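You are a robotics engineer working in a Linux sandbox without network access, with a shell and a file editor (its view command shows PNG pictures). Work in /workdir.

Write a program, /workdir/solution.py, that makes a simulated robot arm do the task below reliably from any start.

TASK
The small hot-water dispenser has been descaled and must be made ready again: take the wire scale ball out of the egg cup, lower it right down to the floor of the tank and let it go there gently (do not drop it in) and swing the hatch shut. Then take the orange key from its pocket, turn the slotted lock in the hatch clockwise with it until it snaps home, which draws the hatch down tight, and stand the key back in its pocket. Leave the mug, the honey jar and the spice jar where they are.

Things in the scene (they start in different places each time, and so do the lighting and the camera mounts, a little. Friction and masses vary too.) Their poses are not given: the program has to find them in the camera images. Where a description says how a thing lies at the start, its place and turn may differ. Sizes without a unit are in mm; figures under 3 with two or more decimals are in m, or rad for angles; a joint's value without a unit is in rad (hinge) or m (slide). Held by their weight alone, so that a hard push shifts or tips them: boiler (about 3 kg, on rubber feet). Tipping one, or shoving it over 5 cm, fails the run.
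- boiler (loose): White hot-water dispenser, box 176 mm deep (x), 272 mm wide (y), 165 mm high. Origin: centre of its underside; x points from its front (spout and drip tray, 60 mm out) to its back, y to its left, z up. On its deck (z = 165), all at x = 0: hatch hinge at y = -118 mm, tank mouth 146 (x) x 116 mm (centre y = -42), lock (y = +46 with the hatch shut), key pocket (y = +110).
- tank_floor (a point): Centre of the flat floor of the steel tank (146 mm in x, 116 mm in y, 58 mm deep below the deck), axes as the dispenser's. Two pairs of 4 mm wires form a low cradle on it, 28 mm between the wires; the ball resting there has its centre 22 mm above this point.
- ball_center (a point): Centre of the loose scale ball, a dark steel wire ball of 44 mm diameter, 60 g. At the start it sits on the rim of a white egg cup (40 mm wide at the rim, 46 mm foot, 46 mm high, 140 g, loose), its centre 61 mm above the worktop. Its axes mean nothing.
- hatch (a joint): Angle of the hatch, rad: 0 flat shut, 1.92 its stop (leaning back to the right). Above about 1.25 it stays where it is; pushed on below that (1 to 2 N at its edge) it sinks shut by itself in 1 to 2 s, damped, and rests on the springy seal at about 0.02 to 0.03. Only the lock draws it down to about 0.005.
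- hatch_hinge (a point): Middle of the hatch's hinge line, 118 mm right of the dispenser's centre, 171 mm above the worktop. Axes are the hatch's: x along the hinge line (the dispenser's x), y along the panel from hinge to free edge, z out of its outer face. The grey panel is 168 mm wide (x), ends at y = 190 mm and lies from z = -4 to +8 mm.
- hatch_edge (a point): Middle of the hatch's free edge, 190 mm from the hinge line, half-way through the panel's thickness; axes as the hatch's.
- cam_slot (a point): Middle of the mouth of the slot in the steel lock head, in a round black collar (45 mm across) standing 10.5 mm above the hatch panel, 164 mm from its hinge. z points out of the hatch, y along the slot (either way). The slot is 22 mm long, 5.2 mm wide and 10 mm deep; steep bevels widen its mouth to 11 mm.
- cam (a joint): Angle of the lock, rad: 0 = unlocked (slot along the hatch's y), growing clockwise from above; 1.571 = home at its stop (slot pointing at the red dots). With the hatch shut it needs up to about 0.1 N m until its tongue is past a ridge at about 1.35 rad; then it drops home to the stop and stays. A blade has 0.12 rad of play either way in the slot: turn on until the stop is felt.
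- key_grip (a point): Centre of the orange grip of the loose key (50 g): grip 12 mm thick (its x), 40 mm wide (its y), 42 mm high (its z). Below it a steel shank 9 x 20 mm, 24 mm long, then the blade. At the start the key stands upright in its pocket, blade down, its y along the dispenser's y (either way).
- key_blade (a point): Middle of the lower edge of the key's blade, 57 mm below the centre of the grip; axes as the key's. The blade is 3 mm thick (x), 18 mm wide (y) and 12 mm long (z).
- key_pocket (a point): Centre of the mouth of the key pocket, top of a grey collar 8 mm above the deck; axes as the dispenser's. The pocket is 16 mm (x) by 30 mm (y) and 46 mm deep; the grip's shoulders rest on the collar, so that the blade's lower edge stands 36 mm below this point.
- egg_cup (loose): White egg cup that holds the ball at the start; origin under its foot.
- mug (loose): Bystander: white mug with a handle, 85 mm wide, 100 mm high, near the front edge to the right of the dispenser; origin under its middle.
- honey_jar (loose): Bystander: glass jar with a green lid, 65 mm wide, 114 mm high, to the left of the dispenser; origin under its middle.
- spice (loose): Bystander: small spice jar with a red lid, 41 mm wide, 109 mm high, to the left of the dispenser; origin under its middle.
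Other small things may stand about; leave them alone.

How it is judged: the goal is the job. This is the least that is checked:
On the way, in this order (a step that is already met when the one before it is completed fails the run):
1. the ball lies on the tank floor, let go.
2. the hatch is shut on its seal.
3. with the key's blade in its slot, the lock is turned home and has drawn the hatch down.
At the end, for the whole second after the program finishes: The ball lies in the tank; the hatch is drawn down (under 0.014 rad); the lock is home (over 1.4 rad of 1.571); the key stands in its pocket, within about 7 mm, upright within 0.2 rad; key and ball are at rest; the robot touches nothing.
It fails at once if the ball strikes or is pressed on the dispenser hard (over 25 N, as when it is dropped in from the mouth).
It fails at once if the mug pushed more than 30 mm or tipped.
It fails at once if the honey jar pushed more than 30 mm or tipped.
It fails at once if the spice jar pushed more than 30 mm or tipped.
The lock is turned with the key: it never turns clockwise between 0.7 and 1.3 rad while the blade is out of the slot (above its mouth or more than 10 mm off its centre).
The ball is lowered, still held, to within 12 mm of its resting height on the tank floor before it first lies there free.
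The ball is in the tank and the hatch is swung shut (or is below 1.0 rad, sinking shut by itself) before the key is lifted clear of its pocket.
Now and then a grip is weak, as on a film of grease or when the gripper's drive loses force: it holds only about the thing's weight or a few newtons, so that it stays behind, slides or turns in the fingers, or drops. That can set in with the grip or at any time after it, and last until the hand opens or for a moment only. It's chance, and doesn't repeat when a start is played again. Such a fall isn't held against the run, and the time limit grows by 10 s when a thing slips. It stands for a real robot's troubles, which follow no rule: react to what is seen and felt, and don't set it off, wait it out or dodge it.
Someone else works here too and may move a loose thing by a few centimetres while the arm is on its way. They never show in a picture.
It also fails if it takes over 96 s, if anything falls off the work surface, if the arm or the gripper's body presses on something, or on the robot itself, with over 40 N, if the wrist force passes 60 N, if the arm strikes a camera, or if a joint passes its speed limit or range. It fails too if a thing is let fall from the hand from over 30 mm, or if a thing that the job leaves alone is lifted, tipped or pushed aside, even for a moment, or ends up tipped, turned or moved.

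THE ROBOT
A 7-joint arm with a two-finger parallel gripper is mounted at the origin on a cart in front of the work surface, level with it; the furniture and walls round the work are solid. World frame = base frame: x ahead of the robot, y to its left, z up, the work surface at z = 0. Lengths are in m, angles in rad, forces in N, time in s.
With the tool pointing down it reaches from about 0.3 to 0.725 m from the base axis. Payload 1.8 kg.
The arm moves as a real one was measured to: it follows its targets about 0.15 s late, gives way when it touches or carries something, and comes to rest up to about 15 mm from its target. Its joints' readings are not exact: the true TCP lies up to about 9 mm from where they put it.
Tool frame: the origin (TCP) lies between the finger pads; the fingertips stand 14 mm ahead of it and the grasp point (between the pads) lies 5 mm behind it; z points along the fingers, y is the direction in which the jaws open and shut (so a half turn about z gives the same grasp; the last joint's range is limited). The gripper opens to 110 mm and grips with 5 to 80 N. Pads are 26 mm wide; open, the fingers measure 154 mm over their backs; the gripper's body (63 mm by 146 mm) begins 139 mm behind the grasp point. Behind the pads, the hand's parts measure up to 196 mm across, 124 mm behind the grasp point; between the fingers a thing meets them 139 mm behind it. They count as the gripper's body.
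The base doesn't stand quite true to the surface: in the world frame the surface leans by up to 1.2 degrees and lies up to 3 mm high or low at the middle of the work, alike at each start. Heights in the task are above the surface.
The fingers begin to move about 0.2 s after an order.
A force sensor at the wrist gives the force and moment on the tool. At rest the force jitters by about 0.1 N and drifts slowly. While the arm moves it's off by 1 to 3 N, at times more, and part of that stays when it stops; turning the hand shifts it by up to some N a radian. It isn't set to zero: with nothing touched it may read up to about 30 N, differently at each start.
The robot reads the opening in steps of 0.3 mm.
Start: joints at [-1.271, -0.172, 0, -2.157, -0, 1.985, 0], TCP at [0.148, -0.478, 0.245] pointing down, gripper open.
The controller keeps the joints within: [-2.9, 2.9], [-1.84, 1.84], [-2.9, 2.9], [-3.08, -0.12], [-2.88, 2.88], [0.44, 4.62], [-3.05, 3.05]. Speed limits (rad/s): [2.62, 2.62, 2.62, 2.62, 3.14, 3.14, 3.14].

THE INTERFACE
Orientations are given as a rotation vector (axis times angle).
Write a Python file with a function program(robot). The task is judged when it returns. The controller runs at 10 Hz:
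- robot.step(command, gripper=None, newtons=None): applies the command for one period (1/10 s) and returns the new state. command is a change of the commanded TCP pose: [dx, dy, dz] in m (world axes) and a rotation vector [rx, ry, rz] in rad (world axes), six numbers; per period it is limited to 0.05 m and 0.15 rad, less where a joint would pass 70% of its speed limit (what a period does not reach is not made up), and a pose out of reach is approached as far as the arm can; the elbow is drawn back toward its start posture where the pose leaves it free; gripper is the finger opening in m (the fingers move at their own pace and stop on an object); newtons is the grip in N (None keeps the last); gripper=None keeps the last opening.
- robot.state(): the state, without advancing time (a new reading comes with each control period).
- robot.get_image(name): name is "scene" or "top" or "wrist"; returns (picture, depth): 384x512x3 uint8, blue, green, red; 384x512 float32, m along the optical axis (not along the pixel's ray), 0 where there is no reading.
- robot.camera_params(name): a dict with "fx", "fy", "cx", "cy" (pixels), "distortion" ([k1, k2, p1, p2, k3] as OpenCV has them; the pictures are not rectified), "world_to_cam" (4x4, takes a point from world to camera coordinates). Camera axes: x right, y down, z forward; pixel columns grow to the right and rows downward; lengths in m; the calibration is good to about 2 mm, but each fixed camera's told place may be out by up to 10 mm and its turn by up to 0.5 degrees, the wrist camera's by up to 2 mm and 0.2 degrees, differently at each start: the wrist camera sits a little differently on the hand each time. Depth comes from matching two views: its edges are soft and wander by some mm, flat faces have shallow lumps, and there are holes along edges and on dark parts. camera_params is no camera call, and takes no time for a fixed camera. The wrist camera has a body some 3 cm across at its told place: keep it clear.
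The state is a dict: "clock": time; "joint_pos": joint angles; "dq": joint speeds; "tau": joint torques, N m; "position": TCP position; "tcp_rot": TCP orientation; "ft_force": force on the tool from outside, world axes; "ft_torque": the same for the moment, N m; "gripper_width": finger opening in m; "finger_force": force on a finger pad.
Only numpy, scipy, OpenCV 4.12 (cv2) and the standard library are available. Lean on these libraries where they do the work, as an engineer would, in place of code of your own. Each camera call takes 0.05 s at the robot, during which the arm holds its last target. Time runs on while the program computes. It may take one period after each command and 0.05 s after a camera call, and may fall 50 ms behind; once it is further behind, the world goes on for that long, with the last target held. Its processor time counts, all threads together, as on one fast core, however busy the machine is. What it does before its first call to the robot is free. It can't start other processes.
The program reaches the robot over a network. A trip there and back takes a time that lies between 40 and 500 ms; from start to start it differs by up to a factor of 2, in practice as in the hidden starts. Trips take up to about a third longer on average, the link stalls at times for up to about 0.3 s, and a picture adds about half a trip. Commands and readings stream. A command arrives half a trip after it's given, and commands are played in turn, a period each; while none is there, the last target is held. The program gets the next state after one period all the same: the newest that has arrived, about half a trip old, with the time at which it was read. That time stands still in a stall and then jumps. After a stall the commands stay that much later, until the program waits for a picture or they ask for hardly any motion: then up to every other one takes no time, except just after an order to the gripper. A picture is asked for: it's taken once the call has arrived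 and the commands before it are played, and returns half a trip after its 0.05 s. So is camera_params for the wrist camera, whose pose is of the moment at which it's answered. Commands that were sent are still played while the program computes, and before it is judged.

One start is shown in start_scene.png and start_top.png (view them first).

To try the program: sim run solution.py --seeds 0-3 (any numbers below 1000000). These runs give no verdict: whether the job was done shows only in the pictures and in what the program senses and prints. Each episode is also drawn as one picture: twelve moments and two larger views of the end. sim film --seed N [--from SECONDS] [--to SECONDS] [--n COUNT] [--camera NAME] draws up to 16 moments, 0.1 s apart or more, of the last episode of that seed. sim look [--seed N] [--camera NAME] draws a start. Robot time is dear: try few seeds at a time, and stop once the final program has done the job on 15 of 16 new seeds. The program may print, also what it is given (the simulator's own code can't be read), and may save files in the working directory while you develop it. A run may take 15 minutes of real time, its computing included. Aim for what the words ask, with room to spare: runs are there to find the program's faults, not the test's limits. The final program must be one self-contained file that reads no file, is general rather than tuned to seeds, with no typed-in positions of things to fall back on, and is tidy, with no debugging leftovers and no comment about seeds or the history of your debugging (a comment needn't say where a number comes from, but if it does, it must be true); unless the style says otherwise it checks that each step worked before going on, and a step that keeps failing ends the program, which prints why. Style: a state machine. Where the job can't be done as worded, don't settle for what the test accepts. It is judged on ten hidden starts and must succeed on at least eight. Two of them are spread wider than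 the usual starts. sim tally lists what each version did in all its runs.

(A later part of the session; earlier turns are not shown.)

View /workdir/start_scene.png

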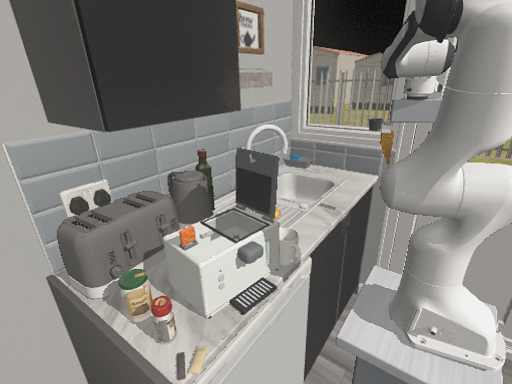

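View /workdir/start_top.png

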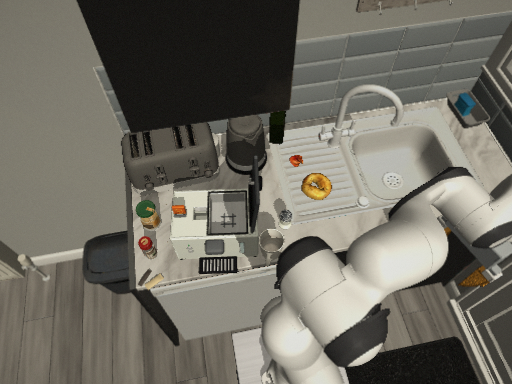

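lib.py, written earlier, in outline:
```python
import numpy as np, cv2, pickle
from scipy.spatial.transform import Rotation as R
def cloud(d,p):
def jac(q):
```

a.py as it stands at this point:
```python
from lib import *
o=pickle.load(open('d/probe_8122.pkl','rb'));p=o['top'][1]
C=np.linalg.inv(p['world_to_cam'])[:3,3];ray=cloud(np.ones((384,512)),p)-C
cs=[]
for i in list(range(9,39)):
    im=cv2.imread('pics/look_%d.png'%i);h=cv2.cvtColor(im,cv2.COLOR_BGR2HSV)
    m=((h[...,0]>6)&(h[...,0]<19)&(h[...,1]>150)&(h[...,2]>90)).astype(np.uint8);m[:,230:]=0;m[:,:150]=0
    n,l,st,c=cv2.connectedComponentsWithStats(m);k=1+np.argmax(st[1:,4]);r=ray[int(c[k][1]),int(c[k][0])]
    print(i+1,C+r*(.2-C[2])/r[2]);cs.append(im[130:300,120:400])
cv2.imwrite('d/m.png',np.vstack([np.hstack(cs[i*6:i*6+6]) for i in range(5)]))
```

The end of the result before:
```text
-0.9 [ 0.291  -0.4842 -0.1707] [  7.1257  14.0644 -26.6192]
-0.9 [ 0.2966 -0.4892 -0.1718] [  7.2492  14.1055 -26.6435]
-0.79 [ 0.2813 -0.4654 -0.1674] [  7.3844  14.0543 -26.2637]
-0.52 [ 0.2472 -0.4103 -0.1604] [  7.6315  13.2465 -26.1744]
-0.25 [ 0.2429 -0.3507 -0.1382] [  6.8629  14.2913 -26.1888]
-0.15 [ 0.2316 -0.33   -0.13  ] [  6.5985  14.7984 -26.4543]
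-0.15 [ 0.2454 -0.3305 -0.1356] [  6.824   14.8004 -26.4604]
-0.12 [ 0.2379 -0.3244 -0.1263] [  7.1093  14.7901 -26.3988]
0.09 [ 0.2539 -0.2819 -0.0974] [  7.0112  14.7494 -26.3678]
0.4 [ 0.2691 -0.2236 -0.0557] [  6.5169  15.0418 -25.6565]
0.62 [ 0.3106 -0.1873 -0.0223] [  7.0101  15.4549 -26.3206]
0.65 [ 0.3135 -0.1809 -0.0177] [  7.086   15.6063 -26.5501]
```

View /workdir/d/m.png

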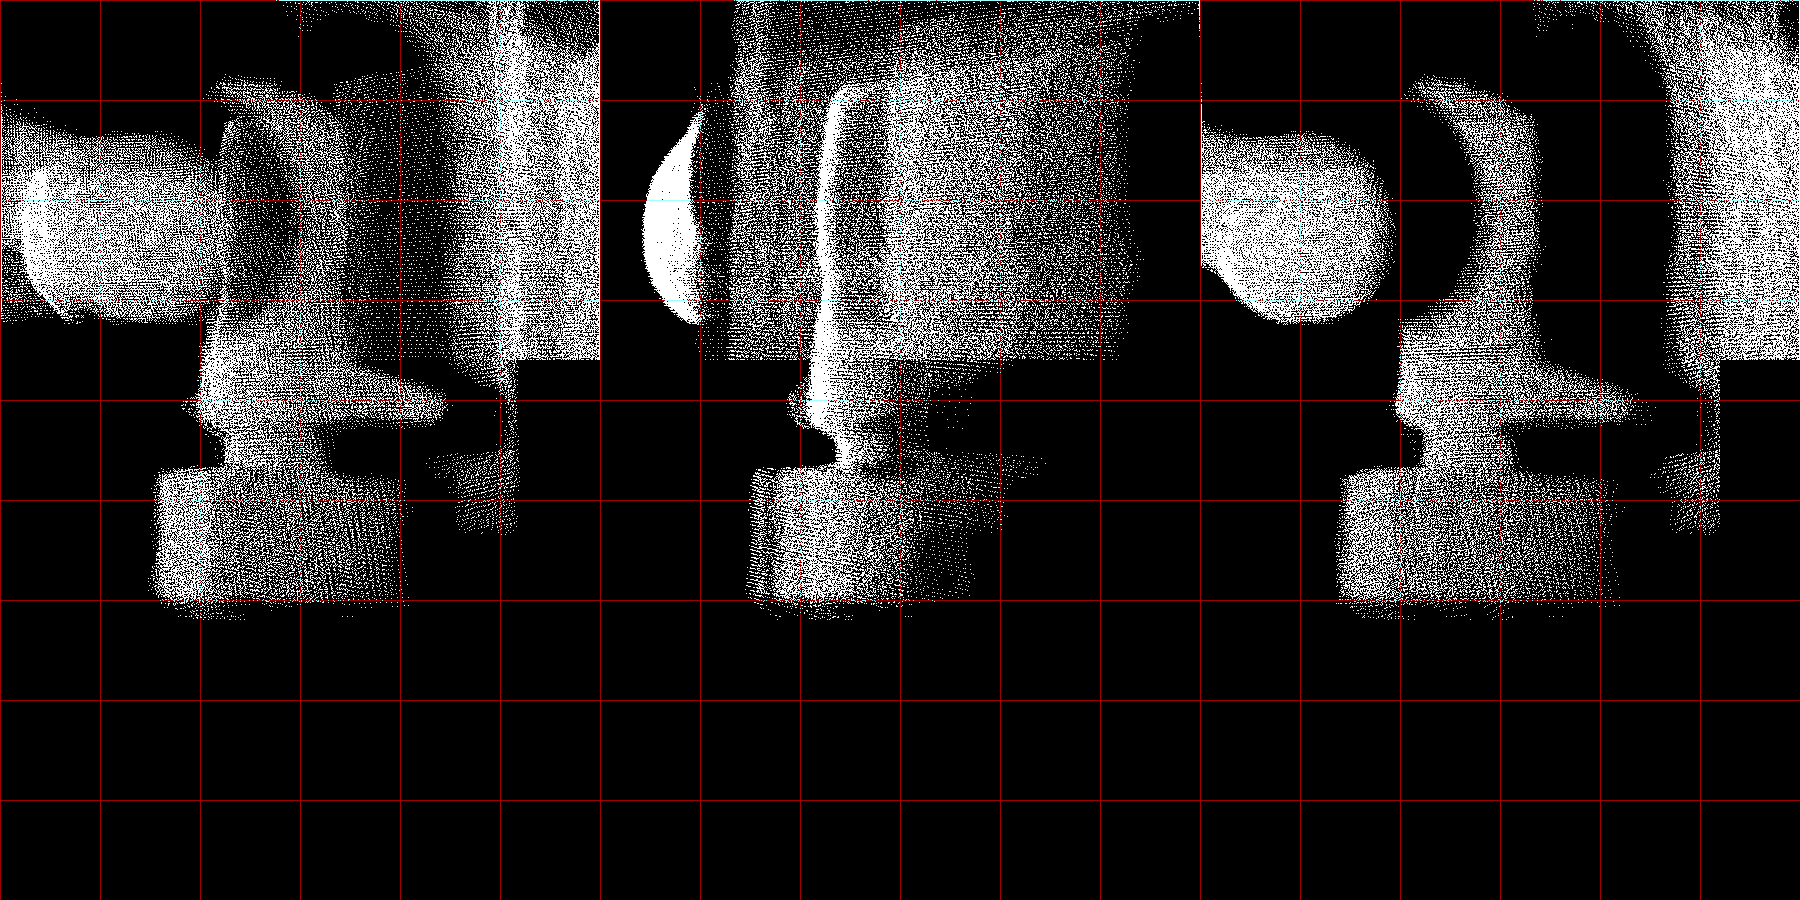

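```bash
cd /workdir; cat > part1.py <<'E'
"""Make the hot-water dispenser ready: ball into the tank, hatch shut, lock turned, key back.

The file has four parts: geometry, perception, the arm, and the state machine (class Job).
Poses are 4x4 matrices; units are m, rad, N and s.
"""
from collections import Counter, deque
from itertools import product

import cv2
import numpy as np
from scipy import ndimage
from scipy.optimize import least_squares
from scipy.spatial import cKDTree
from scipy.spatial.transform import Rotation, Slerp

PERIOD = 0.1
X, Y, Z = np.eye(3)

# The dispenser, in its own frame.
BODY_HALF = np.array([0.088, 0.136])
DECK_Z = 0.165
TANK_FLOOR = np.array([0.0, -0.042, 0.107])
TANK_HALF = np.array([0.073, 0.058])
SEAL_HALF = np.array([0.0765, 0.0615])      # centre line of the black seal round the mouth
HINGE = np.array([0.0, -0.118, 0.171])
PANEL_Z = 0.182                             # outer face of the shut hatch, beside the lock
SLOT = np.array([0.0, 0.046, 0.192])        # mouth of the slot, hatch resting on its seal
DOT_SPACING = 0.060                         # red dots either side of the lock
POCKET = np.array([0.0, 0.110, 0.173])
OVER_HATCH_Z = 0.41                         # TCP height at which a held ball clears the open hatch
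LOCK_HOME = 1.571
LOCK_PLAY = 0.12

# The ball, and the key in the frame of its grip.
BALL_RADIUS = 0.022
GRIP_HALF = np.array([0.006, 0.020, 0.021])
GRIP_ROUNDING = 0.003
BLADE = np.array([0.0, 0.0, -0.057])
POCKET_DEPTH = 0.036                        # of the blade's edge, with the key stood in the pocket


class Failure(Exception):
    """The job cannot go on."""


# ---------------------------------------------------------------- geometry

def pose(position=(0, 0, 0), rotvec=(0, 0, 0)):
    result = np.eye(4)
    result[:3, :3] = cv2.Rodrigues(np.array(rotvec, float))[0]
    result[:3, 3] = position
    return result


def apply(frame, points):
    return np.asarray(points) @ frame[:3, :3].T + frame[:3, 3]


def local(frame, points):
    return (np.asarray(points) - frame[:3, 3]) @ frame[:3, :3]


def difference(a, b):
    """Shift and rotation vector, in world axes, that take pose b to pose a."""
    turn = Rotation.from_matrix(a[:3, :3] @ b[:3, :3].T)
    return np.r_[a[:3, 3] - b[:3, 3], turn.as_rotvec()]


def turned(frame, rotvec, pivot):
    return pose(pivot, rotvec) @ pose(-pivot) @ frame


def hand_down(position, yaw=np.pi / 2):
    """Tool pointing down, with the camera's side toward `yaw`."""
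    return pose(position, yaw * Z) @ pose(rotvec=np.pi * X)


def interpolate(poses, knots, samples):
    result = np.tile(np.eye(4), (len(samples), 1, 1))
    poses, samples = np.array(poses), np.clip(samples, knots[0], knots[-1])
    result[:, :3, :3] = Slerp(knots, Rotation.from_matrix(poses[:, :3, :3]))(samples).as_matrix()
    for axis in range(3):
        result[:, axis, 3] = np.interp(samples, knots, poses[:, axis, 3])
    return result


def inside(points, centre, half):
    """Which points lie over the given rectangle of the xy plane."""
    return (np.abs(points[..., :2] - np.asarray(centre)[:2]) < half).all(axis=-1)


def grid(half, cell):
    """Square grid on the plane z = 0, indexed [x, y], with the origin in its middle cell."""
    count = round(half / cell)
    steps = np.arange(-count, count + 1) * cell
    x, y = np.meshgrid(steps, steps, indexing="ij")
    return np.dstack([x, y, np.zeros_like(x)])


def hand_spheres(hand, opening):
    """Centres and radii of spheres that stand for fingers, gripper, camera and wrist."""
    jaw = opening / 2
    pairs = [(jaw + 0.008, 0.004, 0.010), (jaw + 0.010, -0.018, 0.013),
             (jaw + 0.011, -0.042, 0.016), (jaw + 0.012, -0.068, 0.020),
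             (jaw + 0.014, -0.096, 0.024), (jaw + 0.020, -0.128, 0.027),
             (0.042, -0.165, 0.036), (0.042, -0.195, 0.036)]
    spheres = [(0, side * y, z, r) for y, z, r in pairs for side in (-1, 1)]
    spheres += [(0, 0, -0.18, 0.04), (0.078, -0.011, -0.207, 0.02), (0.047, 0.047, -0.248, 0.022)]
    spheres += [(0, 0, z, 0.047) for z in (-0.255, -0.295, -0.335, -0.375)]
    spheres = np.array(spheres)
    elbow_side = np.cross(hand[:3, 3] * (1, 1, 0), hand[:3, 2])
    elbow_side /= np.linalg.norm(elbow_side)
    wrist = apply(hand, -0.334 * Z) + 0.088 * np.cross(elbow_side, hand[:3, 2])
    centres = np.vstack([apply(hand, spheres[:, :3]), wrist, wrist + 0.08 * elbow_side])
    return centres, np.r_[spheres[:, 3], 0.058, 0.052]


# ---------------------------------------------------------------- perception

class View:
    """One colour and depth picture, with its points in the world frame."""

    ray_cache = {}

    def __init__(self, image, depth, params):
        self.image, self.depth = image, depth
        self.matrix = np.array([[params["fx"], 0, params["cx"]],
                                [0, params["fy"], params["cy"]], [0, 0, 1]])
        self.distortion = np.array(params["distortion"], float)
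        self.pose = np.linalg.inv(params["world_to_cam"])
        self.eye = self.pose[:3, 3]
        lens = self.matrix.tobytes()
        if lens not in self.ray_cache:
            pixels = np.dstack(np.indices(depth.shape)[::-1])
            self.ray_cache[lens] = self.rays(pixels).astype(np.float32)
        self.points = cv2.transform(self.ray_cache[lens] * depth[..., None], self.pose[:3])
        step = cv2.morphologyEx(cv2.medianBlur(depth, 3), cv2.MORPH_GRADIENT, np.ones((3, 3)))
        self.valid = (depth > 0) & (step < 0.03 * depth)
        self.hue, self.saturation, self.value = cv2.split(cv2.cvtColor(image, cv2.COLOR_BGR2HSV))

    def rays(self, pixels):
        """Rays of unit depth through (column, row) pixels, in camera axes."""
        pixels = np.array(pixels, float)
        flat = cv2.undistortPoints(pixels.reshape(-1, 1, 2), self.matrix, self.distortion)
        return np.concatenate([flat.reshape(pixels.shape), np.ones_like(pixels[..., :1])], axis=-1)

    def project(self, points):
        seen = local(self.pose, points)
        flat = seen[..., :2] / seen[..., 2:]
        k1, k2, _, _, k3 = self.distortion
        flat = flat * np.polyval([k3, k2, k1, 1], (flat ** 2).sum(axis=-1, keepdims=True))
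        return flat * np.diag(self.matrix)[:2] + self.matrix[:2, 2]

    def sample(self, channel, points):
        """Values of a picture-sized array where a 2-d array of world points appears."""
        return cv2.remap(channel.astype(np.float32), self.project(points).astype(np.float32),
                         None, cv2.INTER_LINEAR, borderMode=cv2.BORDER_REPLICATE)

    def brightness(self, points):
        """Log brightness, in which a shadow leaves contrasts as they are."""
        return np.log(self.sample(self.value, points) + 8)

    def on_plane(self, pixels, frame, height):
        """Where pixels meet the plane z = height of a frame, in that frame."""
        eye = local(frame, self.eye)
        rays = local(frame, apply(self.pose, self.rays(pixels))) - eye
        return eye + rays * (height - eye[2]) / rays[..., 2:]


def best_match(layers, templates, yaws, cell):
    """Slide and turn templates over grid layers; return the score and the planar pose."""
    best = (-np.inf, None)
    for yaw in yaws:
        scores = sum(cv2.matchTemplate(layer, template.astype(np.float32), cv2.TM_CCORR)
                     for layer, template in zip(layers, templates(pose(rotvec=yaw * Z))))
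        if scores.max() > best[0]:
            peak = np.unravel_index(scores.argmax(), scores.shape)
            shift = (np.array(peak) - (np.array(scores.shape) - 1) / 2) * cell
            best = (scores.max(), pose((*shift, 0), yaw * Z))
    return best


def find_dispenser(points):
    """Rough pose of the dispenser: match its deck and tank floor to the heights within reach."""
    cell, reach = 0.005, 0.9
    edges = np.arange(-reach - cell / 2, reach + cell, cell)

    def layer(height):
        near = points[np.abs(points[:, 2] - height) < 0.02]
        return (np.histogram2d(near[:, 0], near[:, 1], [edges, edges])[0] > 0).astype(np.float32)

    def templates(turn):
        cells = local(turn, grid(0.19, cell))
        tank, body = inside(cells, TANK_FLOOR, TANK_HALF), inside(cells, (0, 0), BODY_HALF)
        deck = body & ~tank
        clear = inside(cells, (0, 0), BODY_HALF + 0.025) & ~deck
        return deck / deck.sum() - clear / clear.sum(), 0.3 * tank / tank.sum()

    layers = [layer(DECK_Z), layer(TANK_FLOOR[2])]
    score, found = best_match(layers, templates, np.arange(-0.8, 0.81, 0.04), cell)
    return found if score > 0.5 else None


def find_cupboard(points, dispenser):
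    """World x of the front of the wall cupboard behind the dispenser, and z of its underside."""
    x, y = dispenser[:2, 3]
    above = points[(points[:, 2] > 0.40) & inside(points, (x + 0.15, y), (0.14, 0.2))]
    if len(above) < 200:
        return np.inf, np.inf
    front = np.median(above[:, 0])
    return front, np.percentile(above[np.abs(above[:, 0] - front) < 0.02, 2], 0.5)


def level_on_deck(view, dispenser):
    """Correct the dispenser's height and lean from the depth of its deck and the worktop."""
    points = local(dispenser, view.points[::2, ::2][view.valid[::2, ::2]])
    deck = inside(points, (0, 0.104), (0.075, 0.024)) & (np.abs(points[:, 2] - DECK_Z) < 0.025)
    if deck.sum() < 80:
        return dispenser
    rise = np.median(points[deck, 2]) - DECK_Z
    worktop = inside(points, (0, 0.05), (0.17, 0.25)) & (np.abs(points[:, 2] - rise) < 0.008)
    deck &= np.abs(points[:, 2] - DECK_Z - rise) < 0.004
    centre = np.array([0, 0.104, DECK_Z])
    used = deck | worktop
    terms = np.c_[points[used, :2] - centre[:2], deck[used], worktop[used]]
    heights = points[used, 2] - DECK_Z * deck[used]
    keep = np.ones(len(heights), bool)
    for _ in range(3):
        fit = np.linalg.lstsq(terms[keep], heights[keep], rcond=None)[0]
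        keep = np.abs(terms @ fit - heights) < 0.003
    return dispenser @ pose(centre + fit[2] * Z, (fit[1], -fit[0], 0)) @ pose(-centre)


def find_seal(view, dispenser):
    """The dispenser's pose from the black seal round the open tank, or None."""
    cell = 0.001
    dispenser = level_on_deck(view, dispenser)
    mouth = np.array([0, TANK_FLOOR[1], DECK_Z + 0.002])
    picture = view.brightness(apply(dispenser, grid(0.18, cell) + mouth))
    lines = np.minimum(cv2.morphologyEx(picture, cv2.MORPH_BLACKHAT, np.ones((13, 13))), 1.2)
    cells = grid(0.11, cell)

    def templates(turn):
        turned_cells = local(turn, cells)
        seal = (inside(turned_cells, (0, 0), SEAL_HALF + 0.002)
                & ~inside(turned_cells, (0, 0), SEAL_HALF - 0.002))
        return [seal / seal.sum()]

    score, found = best_match([lines], templates, np.arange(-0.16, 0.161, 0.016), cell)
    return dispenser @ pose(mouth) @ found @ pose(-mouth) if score > 0.5 else None


def hatch_is_shut(view, dispenser):
    points = local(dispenser, view.points[view.valid])
    heights = points[inside(points, SLOT, (0.07, 0.02)), 2]
    return len(heights) > 300 and np.mean(np.abs(heights - PANEL_Z) < 0.005) > 0.4


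def find_dots(view, dispenser):
    """The dispenser's pose from the two red dots beside the lock of the shut hatch, or None."""
    blue, green, red = cv2.split(view.image.astype(np.float32))
    mask = (red > 1.7 * np.maximum(green, blue) + 6) & (green < blue + 0.12 * red)
    _, _, stats, centres = cv2.connectedComponentsWithStats(mask.astype(np.uint8))
    area = stats[:, cv2.CC_STAT_AREA]
    centres = centres[(area >= 8) & (area < 90)]
    if len(centres) < 2:
        return None
    for front, back in product(view.on_plane(centres, dispenser, PANEL_Z), repeat=2):
        middle, span = (front + back) / 2, back - front
        yaw = np.arctan2(span[1], span[0])
        if (abs(np.linalg.norm(span) - DOT_SPACING) < 0.002 and abs(yaw) < 0.5
                and inside(middle, SLOT, 0.07)):
            return dispenser @ pose(middle, yaw * Z) @ pose((0, -SLOT[1], -PANEL_Z))
    return None


def find_slot_angle(view, dispenser):
    """The lock's angle, from the dark slot and the edges of the steel head, or None."""
    angles = np.arange(-0.6, 2.2, 0.01)
    across = np.array([0.0, -0.006, 0.006, -0.010, 0.010, -0.014, 0.014])
    weights = np.array([-2, 1, 1, 1, 1, -1, -1]) / 4
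    stripes = np.array([(x, y, 0) for x in across for y in np.linspace(-0.01, 0.01, 21)])
    points = np.array([apply(dispenser @ pose(SLOT, -angle * Z), stripes) for angle in angles])
    scores = view.brightness(points).reshape(len(angles), len(across), -1).mean(axis=2) @ weights
    if scores.max() < 0.4:
        return None
    return np.average(angles, weights=np.maximum(scores - 0.85 * scores.max(), 0))


def fit_ball(view, guess):
    """Centre of the ball near a guess, or None if what is there is not a dark sphere."""
    grey = view.valid & (view.saturation < 110)
    points, values = view.points[grey], view.value[grey]
    near = (np.abs(points - guess.astype(np.float32)) < 0.05).all(axis=1)
    points, values = points[near], values[near]
    rays = points - view.eye
    rays /= np.linalg.norm(rays, axis=1, keepdims=True)
    centre = guess
    for _ in range(3):
        facing = np.linalg.norm(np.cross(rays, centre - view.eye), axis=1) < 0.85 * BALL_RADIUS
        if facing.sum() < 60:
            return None
        cap = points[facing]
        fit = least_squares(lambda c: np.linalg.norm(cap - c, axis=1) - BALL_RADIUS, centre,
                            loss="soft_l1", f_scale=0.001, max_nfev=15)
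        centre = fit.x
    disc = np.pi * (0.85 * BALL_RADIUS * view.matrix[0, 0] / local(view.pose, centre)[2]) ** 2
    on_sphere = np.abs(fit.fun) < 0.0018
    dark, light = np.percentile(values[facing], (15, 90))
    round_enough = on_sphere.mean() > 0.8 and on_sphere.sum() > 0.55 * disc
    return centre if round_enough and dark < 110 and light > 1.4 * dark else None


def find_ball(view, region):
    """Centre of the ball, or None. Surface normals vote for centres that `region` accepts."""
    cell = 0.008
    weight = cv2.blur(view.valid.astype(np.float32), (5, 5))
    smooth = cv2.blur(view.points * view.valid[..., None], (5, 5)) / (weight[..., None] + 1e-6)
    contrast = cv2.morphologyEx(view.value, cv2.MORPH_GRADIENT, np.ones((7, 7)))
    voters = view.valid & (weight > 0.6) & (view.saturation < 110) & (contrast > 0.3 * view.value)
    normals = np.cross(cv2.Sobel(smooth, -1, 1, 0)[voters], cv2.Sobel(smooth, -1, 0, 1)[voters])
    normals /= np.linalg.norm(normals, axis=1, keepdims=True) + 1e-12
    votes = smooth[voters] + BALL_RADIUS * normals
    votes = votes[region(votes)]
    if len(votes) < 30:
        return None
    corner = votes.min(axis=0)
    cells = ((votes - corner) / cell).astype(int)
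    counts = np.zeros(cells.max(axis=0) + 1, np.float32)
    np.add.at(counts, tuple(cells.T), 1)
    counts = ndimage.gaussian_filter(counts, 0.7, mode="constant")
    peaks = np.argwhere((counts == ndimage.maximum_filter(counts, 3)) & (counts > 5))
    for peak in peaks[np.argsort(-counts[tuple(peaks.T)])[:5]]:
        centre = fit_ball(view, corner + (peak + 0.5) * cell)
        if centre is not None:
            return centre
    return None


def key_mask(view, centre, radius):
    """Pixels of the largest patch of the key's orange near a point, or None."""
    orange = (view.hue >= 6) & (view.hue <= 13) & (view.saturation > 140) & (view.value > 35)
    orange = cv2.morphologyEx(orange.astype(np.uint8), cv2.MORPH_OPEN, np.ones((3, 3)))
    _, labels, stats, _ = cv2.connectedComponentsWithStats(orange)
    areas = stats[1:, cv2.CC_STAT_AREA]
    for index in np.argsort(-areas)[:np.count_nonzero(areas > 120)]:
        mask = labels == index + 1
        points = view.points[mask & view.valid]
        if len(points) > 40 and np.linalg.norm(np.median(points, axis=0) - centre) < radius:
            return mask
    return None


def fit_key(view, mask, guess, spread):
    """Fit the key's grip, a rounded box, to a patch's outline and depth; return pose and misfit.

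    `spread` says how far the guess may be out: three shifts and three turns, in its own axes.
    """
    core = GRIP_HALF - GRIP_ROUNDING
    corners = core * np.array(list(product((-1, 1), repeat=3)))
    points = view.points[(cv2.erode(mask.astype(np.uint8), np.ones((7, 7))) > 0) & (view.depth > 0)]
    points = points[::len(points) // 200 + 1]
    pixels = np.argwhere(mask)[:, ::-1]
    angles = np.linspace(0, 2 * np.pi, 24, endpoint=False)
    directions = np.array([np.cos(angles), np.sin(angles)])
    reach = pixels @ directions
    columns, rows = pixels[reach.argmax(axis=0)].T
    fingers = ((view.hue > 14) & (view.hue < 24) & (view.saturation > 140)).astype(np.uint8)
    fingers = cv2.dilate(cv2.erode(fingers, np.ones((2, 2))), np.ones((7, 7)))
    free = fingers[rows, columns] == 0
    directions, outline = directions[:, free], reach.max(axis=0)[free]

    def residuals(change):
        key = guess @ pose(change[:3], change[3:])
        excess = np.abs(local(key, points)) - core
        distance = (np.linalg.norm(np.maximum(excess, 0), axis=1)
                    + np.minimum(excess.max(axis=1), 0) - GRIP_ROUNDING)
        placed = apply(key, corners)
        rounding = GRIP_ROUNDING * view.matrix[0, 0] / local(view.pose, placed)[:, 2:]
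        predicted = (view.project(placed) @ directions + rounding).max(axis=0)
        return np.r_[distance / 0.002, (predicted - outline) / 0.7, change / spread]

    fit = least_squares(residuals, np.zeros(6), loss="soft_l1", max_nfev=25,
                        x_scale=[0.001] * 3 + [0.03] * 3, ftol=1e-4)
    return guess @ pose(fit.x[:3], fit.x[3:]), fit.cost / len(fit.fun)


E
cat > t.py <<'E'
import pickle,time
exec(open('part1.py').read());np.set_printoptions(precision=4,suppress=True,linewidth=160)
def show(T): return None if T is None else difference(T,np.eye(4))
def tm(f,*a):
    t=time.process_time();r=f(*a);print('   [%s %.0f ms]'%(f.__name__,(time.process_time()-t)*1e3),end=' ');return r
o=pickle.load(open('d/probe_8122.pkl','rb'));V=[tm(View,*o[n][0],o[n][1]) for n in('top','scene','wrist')]
for v in V[:2]:
    P=v.points[v.valid];D=tm(find_dispenser,P);print(show(D),D is not None and find_cupboard(P,D))
D=find_dispenser(V[0].points[V[0].valid])
W=[View(*p[1],p[2]) for p in pickle.load(open('d/p2.pkl','rb'))[1] if p[0]=='wrist']
reg=lambda p:(p[:,2]>0)&(p[:,2]<.22)&(np.hypot(p[:,0],p[:,1])<.75)
for v in [V[2]]+W: print(tm(find_ball,v,reg))
for v in W[2:]: D2=tm(find_seal,v,D);print(show(D2))
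D=find_seal(W[3],D)
PP=[p for p in pickle.load(open('d/p3.pkl','rb'))[1] if p[0]=='wrist']
for i,p in enumerate(PP):
    v=View(*p[1],p[2]);d=level_on_deck(v,D);d2=tm(find_dots,v,d);print(i,hatch_is_shut(v,d),show(d2),d2 is not None and find_slot_angle(v,d2))
    H=pose(p[3]['position'],p[3]['tcp_rot'])
    g=D@pose(POCKET+.021*Z) if i<8 else H@np.linalg.inv(hand_down((0,0,0)))
    m=key_mask(v,g[:3,3],.06)
    if m is not None: k,c=tm(fit_key,v,m,g,np.array([.02]*3+[.3]*3));print('      key',show(np.linalg.inv(g)@k),round(c,3))
E
OMP_NUM_THREADS=1 python3 t.py
```

```text
   [View 40 ms]    [View 30 ms]    [View 31 ms]    [find_dispenser 265 ms] [ 0.495  0.145  0.     0.     0.    -0.2  ] (np.float32(0.62448096), np.float32(0.4725692))
   [find_dispenser 255 ms] [ 0.485  0.15   0.     0.     0.    -0.2  ] (np.float32(0.6198778), np.float32(0.4619581))
   [find_ball 38 ms] [ 0.4081 -0.3853  0.0566]
   [find_ball 34 ms] [ 0.4142 -0.3816  0.0592]
   [find_ball 32 ms] [ 0.4149 -0.3811  0.059 ]
   [find_ball 126 ms] None
   [find_ball 150 ms] None
   [find_ball 135 ms] None
   [find_ball 137 ms] None
   [find_ball 145 ms] None
   [find_seal 259 ms] [ 0.5117  0.1432  0.0067  0.0077 -0.0171 -0.2   ]
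   [find_seal 252 ms] [ 0.5113  0.1452  0.0058  0.007  -0.0186 -0.2   ]
   [find_seal 249 ms] [ 0.5112  0.1485  0.006   0.0138 -0.0207 -0.2   ]
   [find_seal 257 ms] [ 0.5114  0.1485  0.006   0.0143 -0.0217 -0.2   ]
   [find_seal 251 ms] [ 0.5108  0.1487  0.006   0.0141 -0.0242 -0.2   ]
   [find_dots 3 ms] 0 False None False
   [find_dots 3 ms] 1 False None False
   [fit_key 14 ms]       key [ 0.002   0.0004 -0.0002  0.0316 -0.0687 -0.0041] 0.153
   [find_dots 4 ms] 2 False [ 0.513   0.1449  0.0059  0.0089 -0.022  -0.2049] 0.3007347996845078
   [fit_key 14 ms]       key [ 0.002  -0.0001 -0.0003  0.0024 -0.0746 -0.0021] 0.162
   [find_dots 3 ms] 3 False [ 0.5105  0.1447  0.0048  0.0081 -0.0191 -0.2009] 0.28568370062921106
   [fit_key 17 ms]       key [-0.0012 -0.0015 -0.0014  0.0063  0.023   0.0048] 0.231
   [find_dots 4 ms] 4 False None False
   [fit_key 16 ms]       key [-0.0004  0.0007 -0.0015 -0.0046 -0.0155  0.008 ] 0.245
   [find_dots 2 ms] 5 True None False
   [fit_key 13 ms]       key [-0.0009  0.0014 -0.0006 -0.086  -0.0302  0.0224] 0.205
   [find_dots 4 ms] 6 True None False
   [fit_key 13 ms]       key [-0.0032 -0.0001 -0.0011 -0.0815 -0.0377  0.037 ] 0.176
   [find_dots 2 ms] 7 False None False
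   [fit_key 14 ms]       key [ 0.0003  0.0008 -0.0001 -0.0483 -0.0964 -0.0088] 0.078
   [find_dots 3 ms] 8 False None False
   [fit_key 16 ms]       key [-0.0001 -0.004  -0.0008 -0.0441 -0.061  -0.0013] 0.065
   [find_dots 3 ms] 9 False [ 0.5134  0.1496  0.0052  0.0176 -0.0227 -0.2072] 0.22618124367290046
   [fit_key 49 ms]       key [ 0.0001 -0.0037 -0.0011 -0.0289 -0.056   0.0026] 0.076
   [find_dots 7 ms] 10 False [ 0.5113  0.1468  0.0051  0.0097 -0.0203 -0.2063] 0.14944269845854188
   [fit_key 29 ms]       key [-0.0001 -0.004  -0.0011 -0.0362 -0.0209 -0.0358] 0.09
   [find_dots 3 ms] 11 False None False
   [fit_key 24 ms]       key [-0.0001 -0.004  -0.0009 -0.0364 -0.047   0.0053] 0.079
   [find_dots 4 ms] 12 False None False
   [fit_key 34 ms]       key [ 0.     -0.0037 -0.0012 -0.0258 -0.0437  0.0054] 0.053
```

```bash
cd /workdir; cat > part2.py <<'E'
# ---------------------------------------------------------------- the arm

class Arm:
    """Moves the hand along goals, making up for the friction that stops this soft arm short."""

    # Modified Denavit-Hartenberg rows: length, offset, twist in quarter turns.
    LINKS = [(0, 0.333, 0), (0, 0, -1), (0, 0.316, 1), (0.0825, 0, 1),
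             (-0.0825, 0.384, -1), (0, 0, 1), (0.088, 0.3343, 1)]
    FRICTION = np.array([0.92, 1.45, 0.65, 0.72, 0.82, 0.84, 0.37])
    JOINT_STIFFNESS = np.diag([45, 50, 50, 23, 34, 32, 22.0])
    HAND_STIFFNESS = 530.0                  # acts 0.2 m behind the TCP
    LAG_PERIODS = 3

    def __init__(self, robot):
        self.robot = robot
        self.links = [pose(a * X, twist * np.pi / 2 * X) @ pose(d * Z) for a, d, twist in self.LINKS]
        self.state = robot.state()
        self.sent = self.pose
        self.goals = deque([self.pose] * (self.LAG_PERIODS + 1), self.LAG_PERIODS + 1)
        self.wrenches = deque([self.raw_wrench], 4)
        self.bias = self.raw_wrench
        self.trim = np.zeros(7)
        self.opening = self.width
        self.order = {}
        self.hand_in_camera = robot.camera_params("wrist")["world_to_cam"] @ self.pose

    @property
    def pose(self):
        return pose(self.state["position"], self.state["tcp_rot"])

    @property
    def goal(self):
        return self.goals[-1]

    @property
    def width(self):
        return self.state["gripper_width"]

    @property
    def raw_wrench(self):
        return np.r_[self.state["ft_force"], self.state["ft_torque"]]

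    @property
    def force(self):
        return (self.raw_wrench - self.bias)[:3]

    @property
    def torque(self):
        return (self.raw_wrench - self.bias)[3:]

    def tare(self):
        self.bias = np.mean(self.wrenches, axis=0)

    def jacobian_and_stiffness(self):
        frames = [np.eye(4)]
        for link, angle in zip(self.links, self.state["joint_pos"]):
            frames.append(frames[-1] @ link @ pose(rotvec=angle * Z))
        frames = np.array(frames[1:])
        axes, origins = frames[:, :3, 2], frames[:, :3, 3]
        jacobian = np.vstack([np.cross(axes, origins[-1] - origins).T, axes.T])
        spring = np.cross(axes, apply(frames[-1], -0.2 * Z) - origins)
        return jacobian, self.HAND_STIFFNESS * spring @ spring.T + self.JOINT_STIFFNESS

    def tick(self, goal, learn=False, assist=0.8):
        """Send one period's target.

        Each joint is helped toward the goal by the share `assist` of its friction, which is too
        little to overshoot. With `learn`, what error remains is slowly integrated away.
        """
        self.goals.append(goal)
        jacobian, stiffness = self.jacobian_and_stiffness()
        inverse = np.linalg.pinv(jacobian)
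        if learn:
            torque = stiffness @ inverse @ difference(self.goals[0], self.pose)
            self.trim += np.clip(0.15 * torque, -0.08 * self.FRICTION, 0.08 * self.FRICTION)
            self.trim = np.clip(self.trim, -2 * self.FRICTION, 2 * self.FRICTION)
        heading = np.clip(inverse @ difference(goal, self.pose) / 0.0012, -1, 1)
        lead = jacobian @ np.linalg.solve(stiffness, assist * self.FRICTION * heading + self.trim)
        target = pose(lead[:3]) @ turned(goal, lead[3:], goal[:3, 3])
        command = difference(target, self.sent)
        command /= max(1, np.linalg.norm(command[:3]) / 0.048, np.linalg.norm(command[3:]) / 0.145)
        self.sent = pose(command[:3]) @ turned(self.sent, command[3:], self.sent[:3, 3])
        self.state = self.robot.step(command, **self.order)
        self.order = {}
        self.wrenches.append(self.raw_wrench)

    def move(self, *waypoints, speed=0.25, spin=1.1, ramp=5, until=None):
        """Follow waypoints, rounding the corners; return True if `until` ended the move early."""
        poses = [self.goal, *waypoints]
        legs = np.array([difference(b, a) for a, b in zip(poses, poses[1:])])
        times = np.maximum(np.linalg.norm(legs[:, :3], axis=1) / speed,
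                           np.linalg.norm(legs[:, 3:], axis=1) / spin) + 1e-3
        knots = np.r_[0, np.cumsum(times)]
        clock = np.clip(np.arange(2 - ramp, np.ceil(knots[-1] / PERIOD) + ramp) * PERIOD, 0, knots[-1])
        window = np.ones(ramp) / ramp
        path = interpolate(poses, knots, np.convolve(clock, window, "valid"))
        for axis, track in enumerate(interpolate(poses, knots, clock)[:, :3, 3].T):
            path[:, axis, 3] = np.convolve(track, window, "valid")
        start_force = self.force
        for goal in path:
            self.tick(goal, learn=speed <= 0.05)
            if np.linalg.norm(self.force - start_force) > 22:
                self.tick(self.pose, assist=0)
                raise Failure("the hand ran into something")
            if until is not None and until():
                return True
        return False

    def wait(self, seconds, assist=0.8):
        for _ in range(round(seconds / PERIOD)):
            self.tick(self.goal, assist=assist)

    def settle(self, tolerance=0.005, seconds=1.5):
        """Hold the goal until the hand is near it and still."""
        for count in range(round(seconds / PERIOD)):
            before = self.state
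            self.tick(self.goal, learn=count >= 2)
            elapsed = self.state["clock"] - before["clock"]
            still = np.linalg.norm(self.state["position"] - before["position"]) < 0.005 * elapsed
            if still and np.linalg.norm(difference(self.goal, self.pose)[:3]) < tolerance:
                return

    def stay(self):
        """Make where the hand is now the goal."""
        self.goals.extend([self.pose] * len(self.goals))

    def fingers(self, opening, newtons=None):
        """Order an opening; it goes out with the next target."""
        self.opening = opening
        self.order = {"gripper": opening, "newtons": newtons}

    def finish_fingers(self):
        """Wait, yielding to contact, until the fingers have reached their opening or hold something."""
        self.wait(0.4, assist=0)
        for _ in range(8):
            if abs(self.width - self.opening) < 0.002 or (self.opening == 0 and self.state["finger_force"] > 2):
                break
            self.wait(PERIOD, assist=0)
        self.wait(PERIOD, assist=0)

    def look(self, camera="wrist"):
        image, depth = self.robot.get_image(camera)
        params = self.robot.camera_params(camera)
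        self.state = self.robot.state()
        return View(image, depth, params)

    def hand_in(self, view):
        """The hand's pose at the moment of a wrist picture."""
        return view.pose @ self.hand_in_camera


E
cat part1.py part2.py > probe.py; cat >> probe.py <<'E'
import pickle
def program(robot):
    a=Arm(robot);log=[];pics=[];tick=a.tick
    def t(g,**k): tick(g,**k);log.append((g,a.state,a.trim.copy(),a.sent))
    a.tick=t
    def pic(): pics.append((len(log),robot.get_image('wrist'),robot.camera_params('wrist'),robot.state()))
    D=pose((.511,.146,.0055),(.009,-.02,-.204));H=lambda *p:D@hand_down(p)
    a.fingers(0);a.move(H(-.07,-.3,.40),H(-.05,-.23,.335));a.move(H(-.05,-.025,.325),speed=.1)
    a.fingers(.07);h=H(-.01,.015,.25);a.move(h);a.wait(1);a.settle(.001);pic()
    for v in ([0,.02,0],[0,-.02,0],[.015,0,0],[-.02,0,0],[0,0,.03],[0,0,-.02]):
        a.move(pose(v)@h,speed=.04);a.settle(.001);pic();a.move(h,speed=.02);a.settle(.001);pic()
    for v in (.06*X,-.06*X,.04*Y,-.06*Y,.2*Z,-.2*Z):
        a.move(turned(h,v,h[:3,3]));a.settle();pic();a.move(h);a.settle(.001);pic()
    pickle.dump((log,pics),open('d/p4.pkl','wb'))
E
sim run probe.py --seeds 0; cat > t.py <<'E'
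import pickle,time
from lib import plot
exec(open('part1.py').read());np.set_printoptions(precision=1,suppress=True,linewidth=190)
log,pics=pickle.load(open('d/p4.pkl','rb'));D=pose((.511,.146,.0055),(.009,-.02,-.204))
Q=np.array([l[1]['joint_pos'] for l in log]);pl=[np.zeros(7)]
for dq in np.diff(Q,axis=0): pl.append(np.clip(pl[-1]+dq,-.003,.003))
for i,im,p,s in pics:
    v=View(*im,p);d=find_dots(v,level_on_deck(v,D))
    print('%.1f'%s['clock'],None if d is None else difference(d@pose(SLOT),D@pose(SLOT))*1000,s['tau'],pl[i-1]*1000,difference(log[i-1][0],pose(s['position'],s['tcp_rot']))[:3]*1000)
t=[l[1]['clock'] for l in log];E=np.array([difference(pose(l[1]['position'],l[1]['tcp_rot']),log[max(0,i-2)][0]) for i,l in enumerate(log)])
F=np.array([l[1]['ft_force'] for l in log])
plot([('e',t,E[:,:3].T.clip(-.005,.005)),('a',t,E[:,3:].T.clip(-.03,.03)),('F',t,(F-F[100]).T),('trim',t,np.array([l[2] for l in log]).T)],'d/m.png',H=230)
E
python3 t.py
```

View /workdir/d/m.png

```text
seed 0: ran (51.96 s, 0.08 s of it while the program computed)
  peaks (forces smoothed over 0.04 s; joint_speed as a share of its limit): {'wrist_N': 1.73, 'joint_speed': 0.25}
seed 0 drawn, picture: /workdir/pics/film_4_0.png
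1 run
9.2 [ 0.4 -2.1  0.1 -0.8  0.3  0.3] [  1.1 -31.5  -1.   25.2  -0.1   2.4  -0.1] [ 3.  -3.  -3.  -3.  -1.4  3.   3. ] [-0.9  2.6 -0.1]
12.0 [  0.8  -2.8   0.2   1.    0.3 -10.1] [  0.8 -29.6  -0.9  26.4   0.3   2.2   0.1] [ 3.   3.  -3.   3.  -1.8  1.1  3. ] [-0.2  0.6 -0.1]
13.9 [-0.3 -0.6  0.  -0.7  0.6 -0.3] [  0.8 -30.2  -0.4  25.1   0.2   3.2   0.2] [ 3.  -3.  -3.  -3.  -2.3  1.1 -3. ] [ 0.6  0.1 -0.1]
16.6 [ 0.  -0.9  0.  -1.   0.3  1.1] [ -1.2 -28.3  -0.4  26.1  -0.2   3.6   0.2] [ 3.  -3.  -3.  -3.  -3.   2.6 -3. ] [ 0.7 -0.5 -0.2]
18.6 [ 0.4 -2.2  0.1 -0.1  0.1 -7.1] [ -0.3 -31.2  -0.8  26.    1.2   2.4   0.4] [ 3.   3.   2.9  3.  -1.3  3.   3. ] [-0.7  0.8  0.3]
20.8 [-0.1 -0.5  0.1 -0.8  0.1 -1.1] [ -0.5 -33.4  -0.8  25.4  -0.    2.1   0.2] [ 3.   0.9 -3.   3.  -1.3 -3.  -3. ] [-0.4 -0.7 -0.1]
23.6 [ 0.  -0.6  0.1  0.3 -0.2 -0.8] [  0.8 -28.7   0.3  25.8   0.1   3.7   0.3] [ 3.  -3.  -2.4 -3.  -1.3  0.7  3. ] [ 0.4  0.4 -0.5]
25.2 [-0.4 -0.6  0.2 -0.9  0.7 -0.1] [  0.4 -26.5  -0.3  25.9   0.4   2.2  -0.3] [ 3.  -3.  -0.1 -3.  -1.3  3.   3. ] [ 0.9  0.2 -0.2]
28.2 [-0.4 -0.6  0.1 -0.4  0.8 -3.1] [  0.7 -31.9   0.7  25.5   1.4   1.9  -0.2] [ 3.   3.  -3.   3.   0.6 -3.  -3. ] [-0.1  0.3  0.7]
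29.8 [ 0.4 -0.9  0.2 -0.3  0.1 -1.4] [  0.6 -29.2   0.6  26.6   1.2   2.8  -0.1] [ 3.  -3.  -2.6  3.   0.7 -3.  -3. ] [0.8 0.5 0. ]
33.6 [-0.4 -0.6  0.3 -0.4  1.1 -0.5] [  0.7 -30.    0.6  26.4   1.3   2.   -0.1] [ 3.   3.  -2.5 -0.6  0.6  3.  -3. ] [-1.1 -0.2  0.7]
35.1 [-0.6 -0.3 -0.  -0.5  0.1 -1.7] [  0.7 -32.2   0.6  25.    1.3   3.7  -0.1] [ 3.   3.  -2.5 -3.   0.7  3.  -3. ] [-0.8 -0.1  0.1]
37.0 [-0.3 -0.7  0.  -0.9  0.6  0.5] [  0.7 -30.5   0.7  26.4   1.3   1.9  -0.1] [ 3.  -3.  -2.5  3.   0.6 -3.  -3. ] [0.4 0.2 0.3]
37.8 [-0.5 -0.2  0.1  7.9  0.5 -1.7] [ -0.7 -31.3  -0.5  25.1   1.8   3.7  -0.4] [ 2.5 -3.  -3.  -3.   3.   1.  -3. ] [ 2.2 -1.2 -0.5]
39.7 [-0.  -1.3  0.1 -0.7  0.5 -2.1] [ -1.  -28.9  -0.9  26.    0.6   2.6   0.4] [ 1.   3.   0.9  3.  -3.  -3.   3. ] [ 0.1 -0.2 -0.1]
40.5 [ 0.6 -1.2 -0.  -8.6 -0.3 -4.9] [  0.4 -29.6   0.2  26.4  -0.3   1.9   0.4] [ 3.  3.  3.  3. -3. -3.  3.] [ 0.7 -1.3  0.7]
41.7 [-0.  -0.4 -0.1  0.9 -1.5  4.6] [  0.4 -32.    0.7  25.1   1.7   3.6  -0.4] [ 2.5 -3.  -3.  -3.   3.   3.  -3. ] [-0.2  0.2 -0.4]
42.8 [-0.5 -0.8  0.3 -1.2  2.   2.6] [ -0.2 -29.9   0.2  26.3   1.7   1.8  -0.4] [-0.  3. -3.  3.  3. -3. -3.] [-0.1  0.   0.2]
44.0 [ 0.2 -0.5 -0.2 -0.1 -1.  -2.9] [ -0.7 -32.   -0.2  25.1  -0.2   3.6   0.4] [-0.  -3.   3.  -3.  -3.   3.   2.3] [-0.1 -0.6 -0.3]
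44.9 [-0.5 -1.2  0.8  0.8 -9.5 -1.1] [ -0.2 -29.6   0.   25.3  -0.2   3.9   0.4] [-0. -3.  3. -3. -3.  3.  3.] [ 0.7 -0.5 -0.5]
46.2 [-0.5 -0.6  0.3 -0.9  1.3  3.8] [ -0.2 -28.9  -0.2  26.4   1.1   2.   -0.4] [-0.1  3.  -3.   3.   3.  -3.  -2.5] [ 0.1 -0.1 -0. ]
47.1 [-0.7 -0.3 -0.1 -1.6  1.  15.8] [ -0.1 -28.8  -0.9  26.5   1.7   2.   -0.4] [-0.  3. -3.  3.  3. -3. -3.] [ 0.5 -0.9 -0.1]
48.0 [  0.4  -1.1   0.1  -0.7   0.6 -21.2] [ -0.4 -29.3   0.3  26.2  -0.2   2.8   0.3] [-0.1  3.  -3.   3.   1.5 -3.   3. ] [ 0.2  0.1 -0.2]
48.9 [  0.3  -0.9   0.1   0.6   0.5 -23. ] [ -0.8 -28.8   0.6  26.4  -0.2   2.5   0.3] [-0.1  3.  -0.7  3.  -2.4 -3.   3. ] [ 0.3 -0.3 -0.2]
50.5 [-0.  -0.7  0.1 -0.5  0.6  0.7] [ -0.7 -29.   -0.3  26.3   0.8   2.7   0.1] [-0.1  3.  -2.3  3.   0.6 -3.  -3. ] [ 0.1  0.3 -0.2]
```

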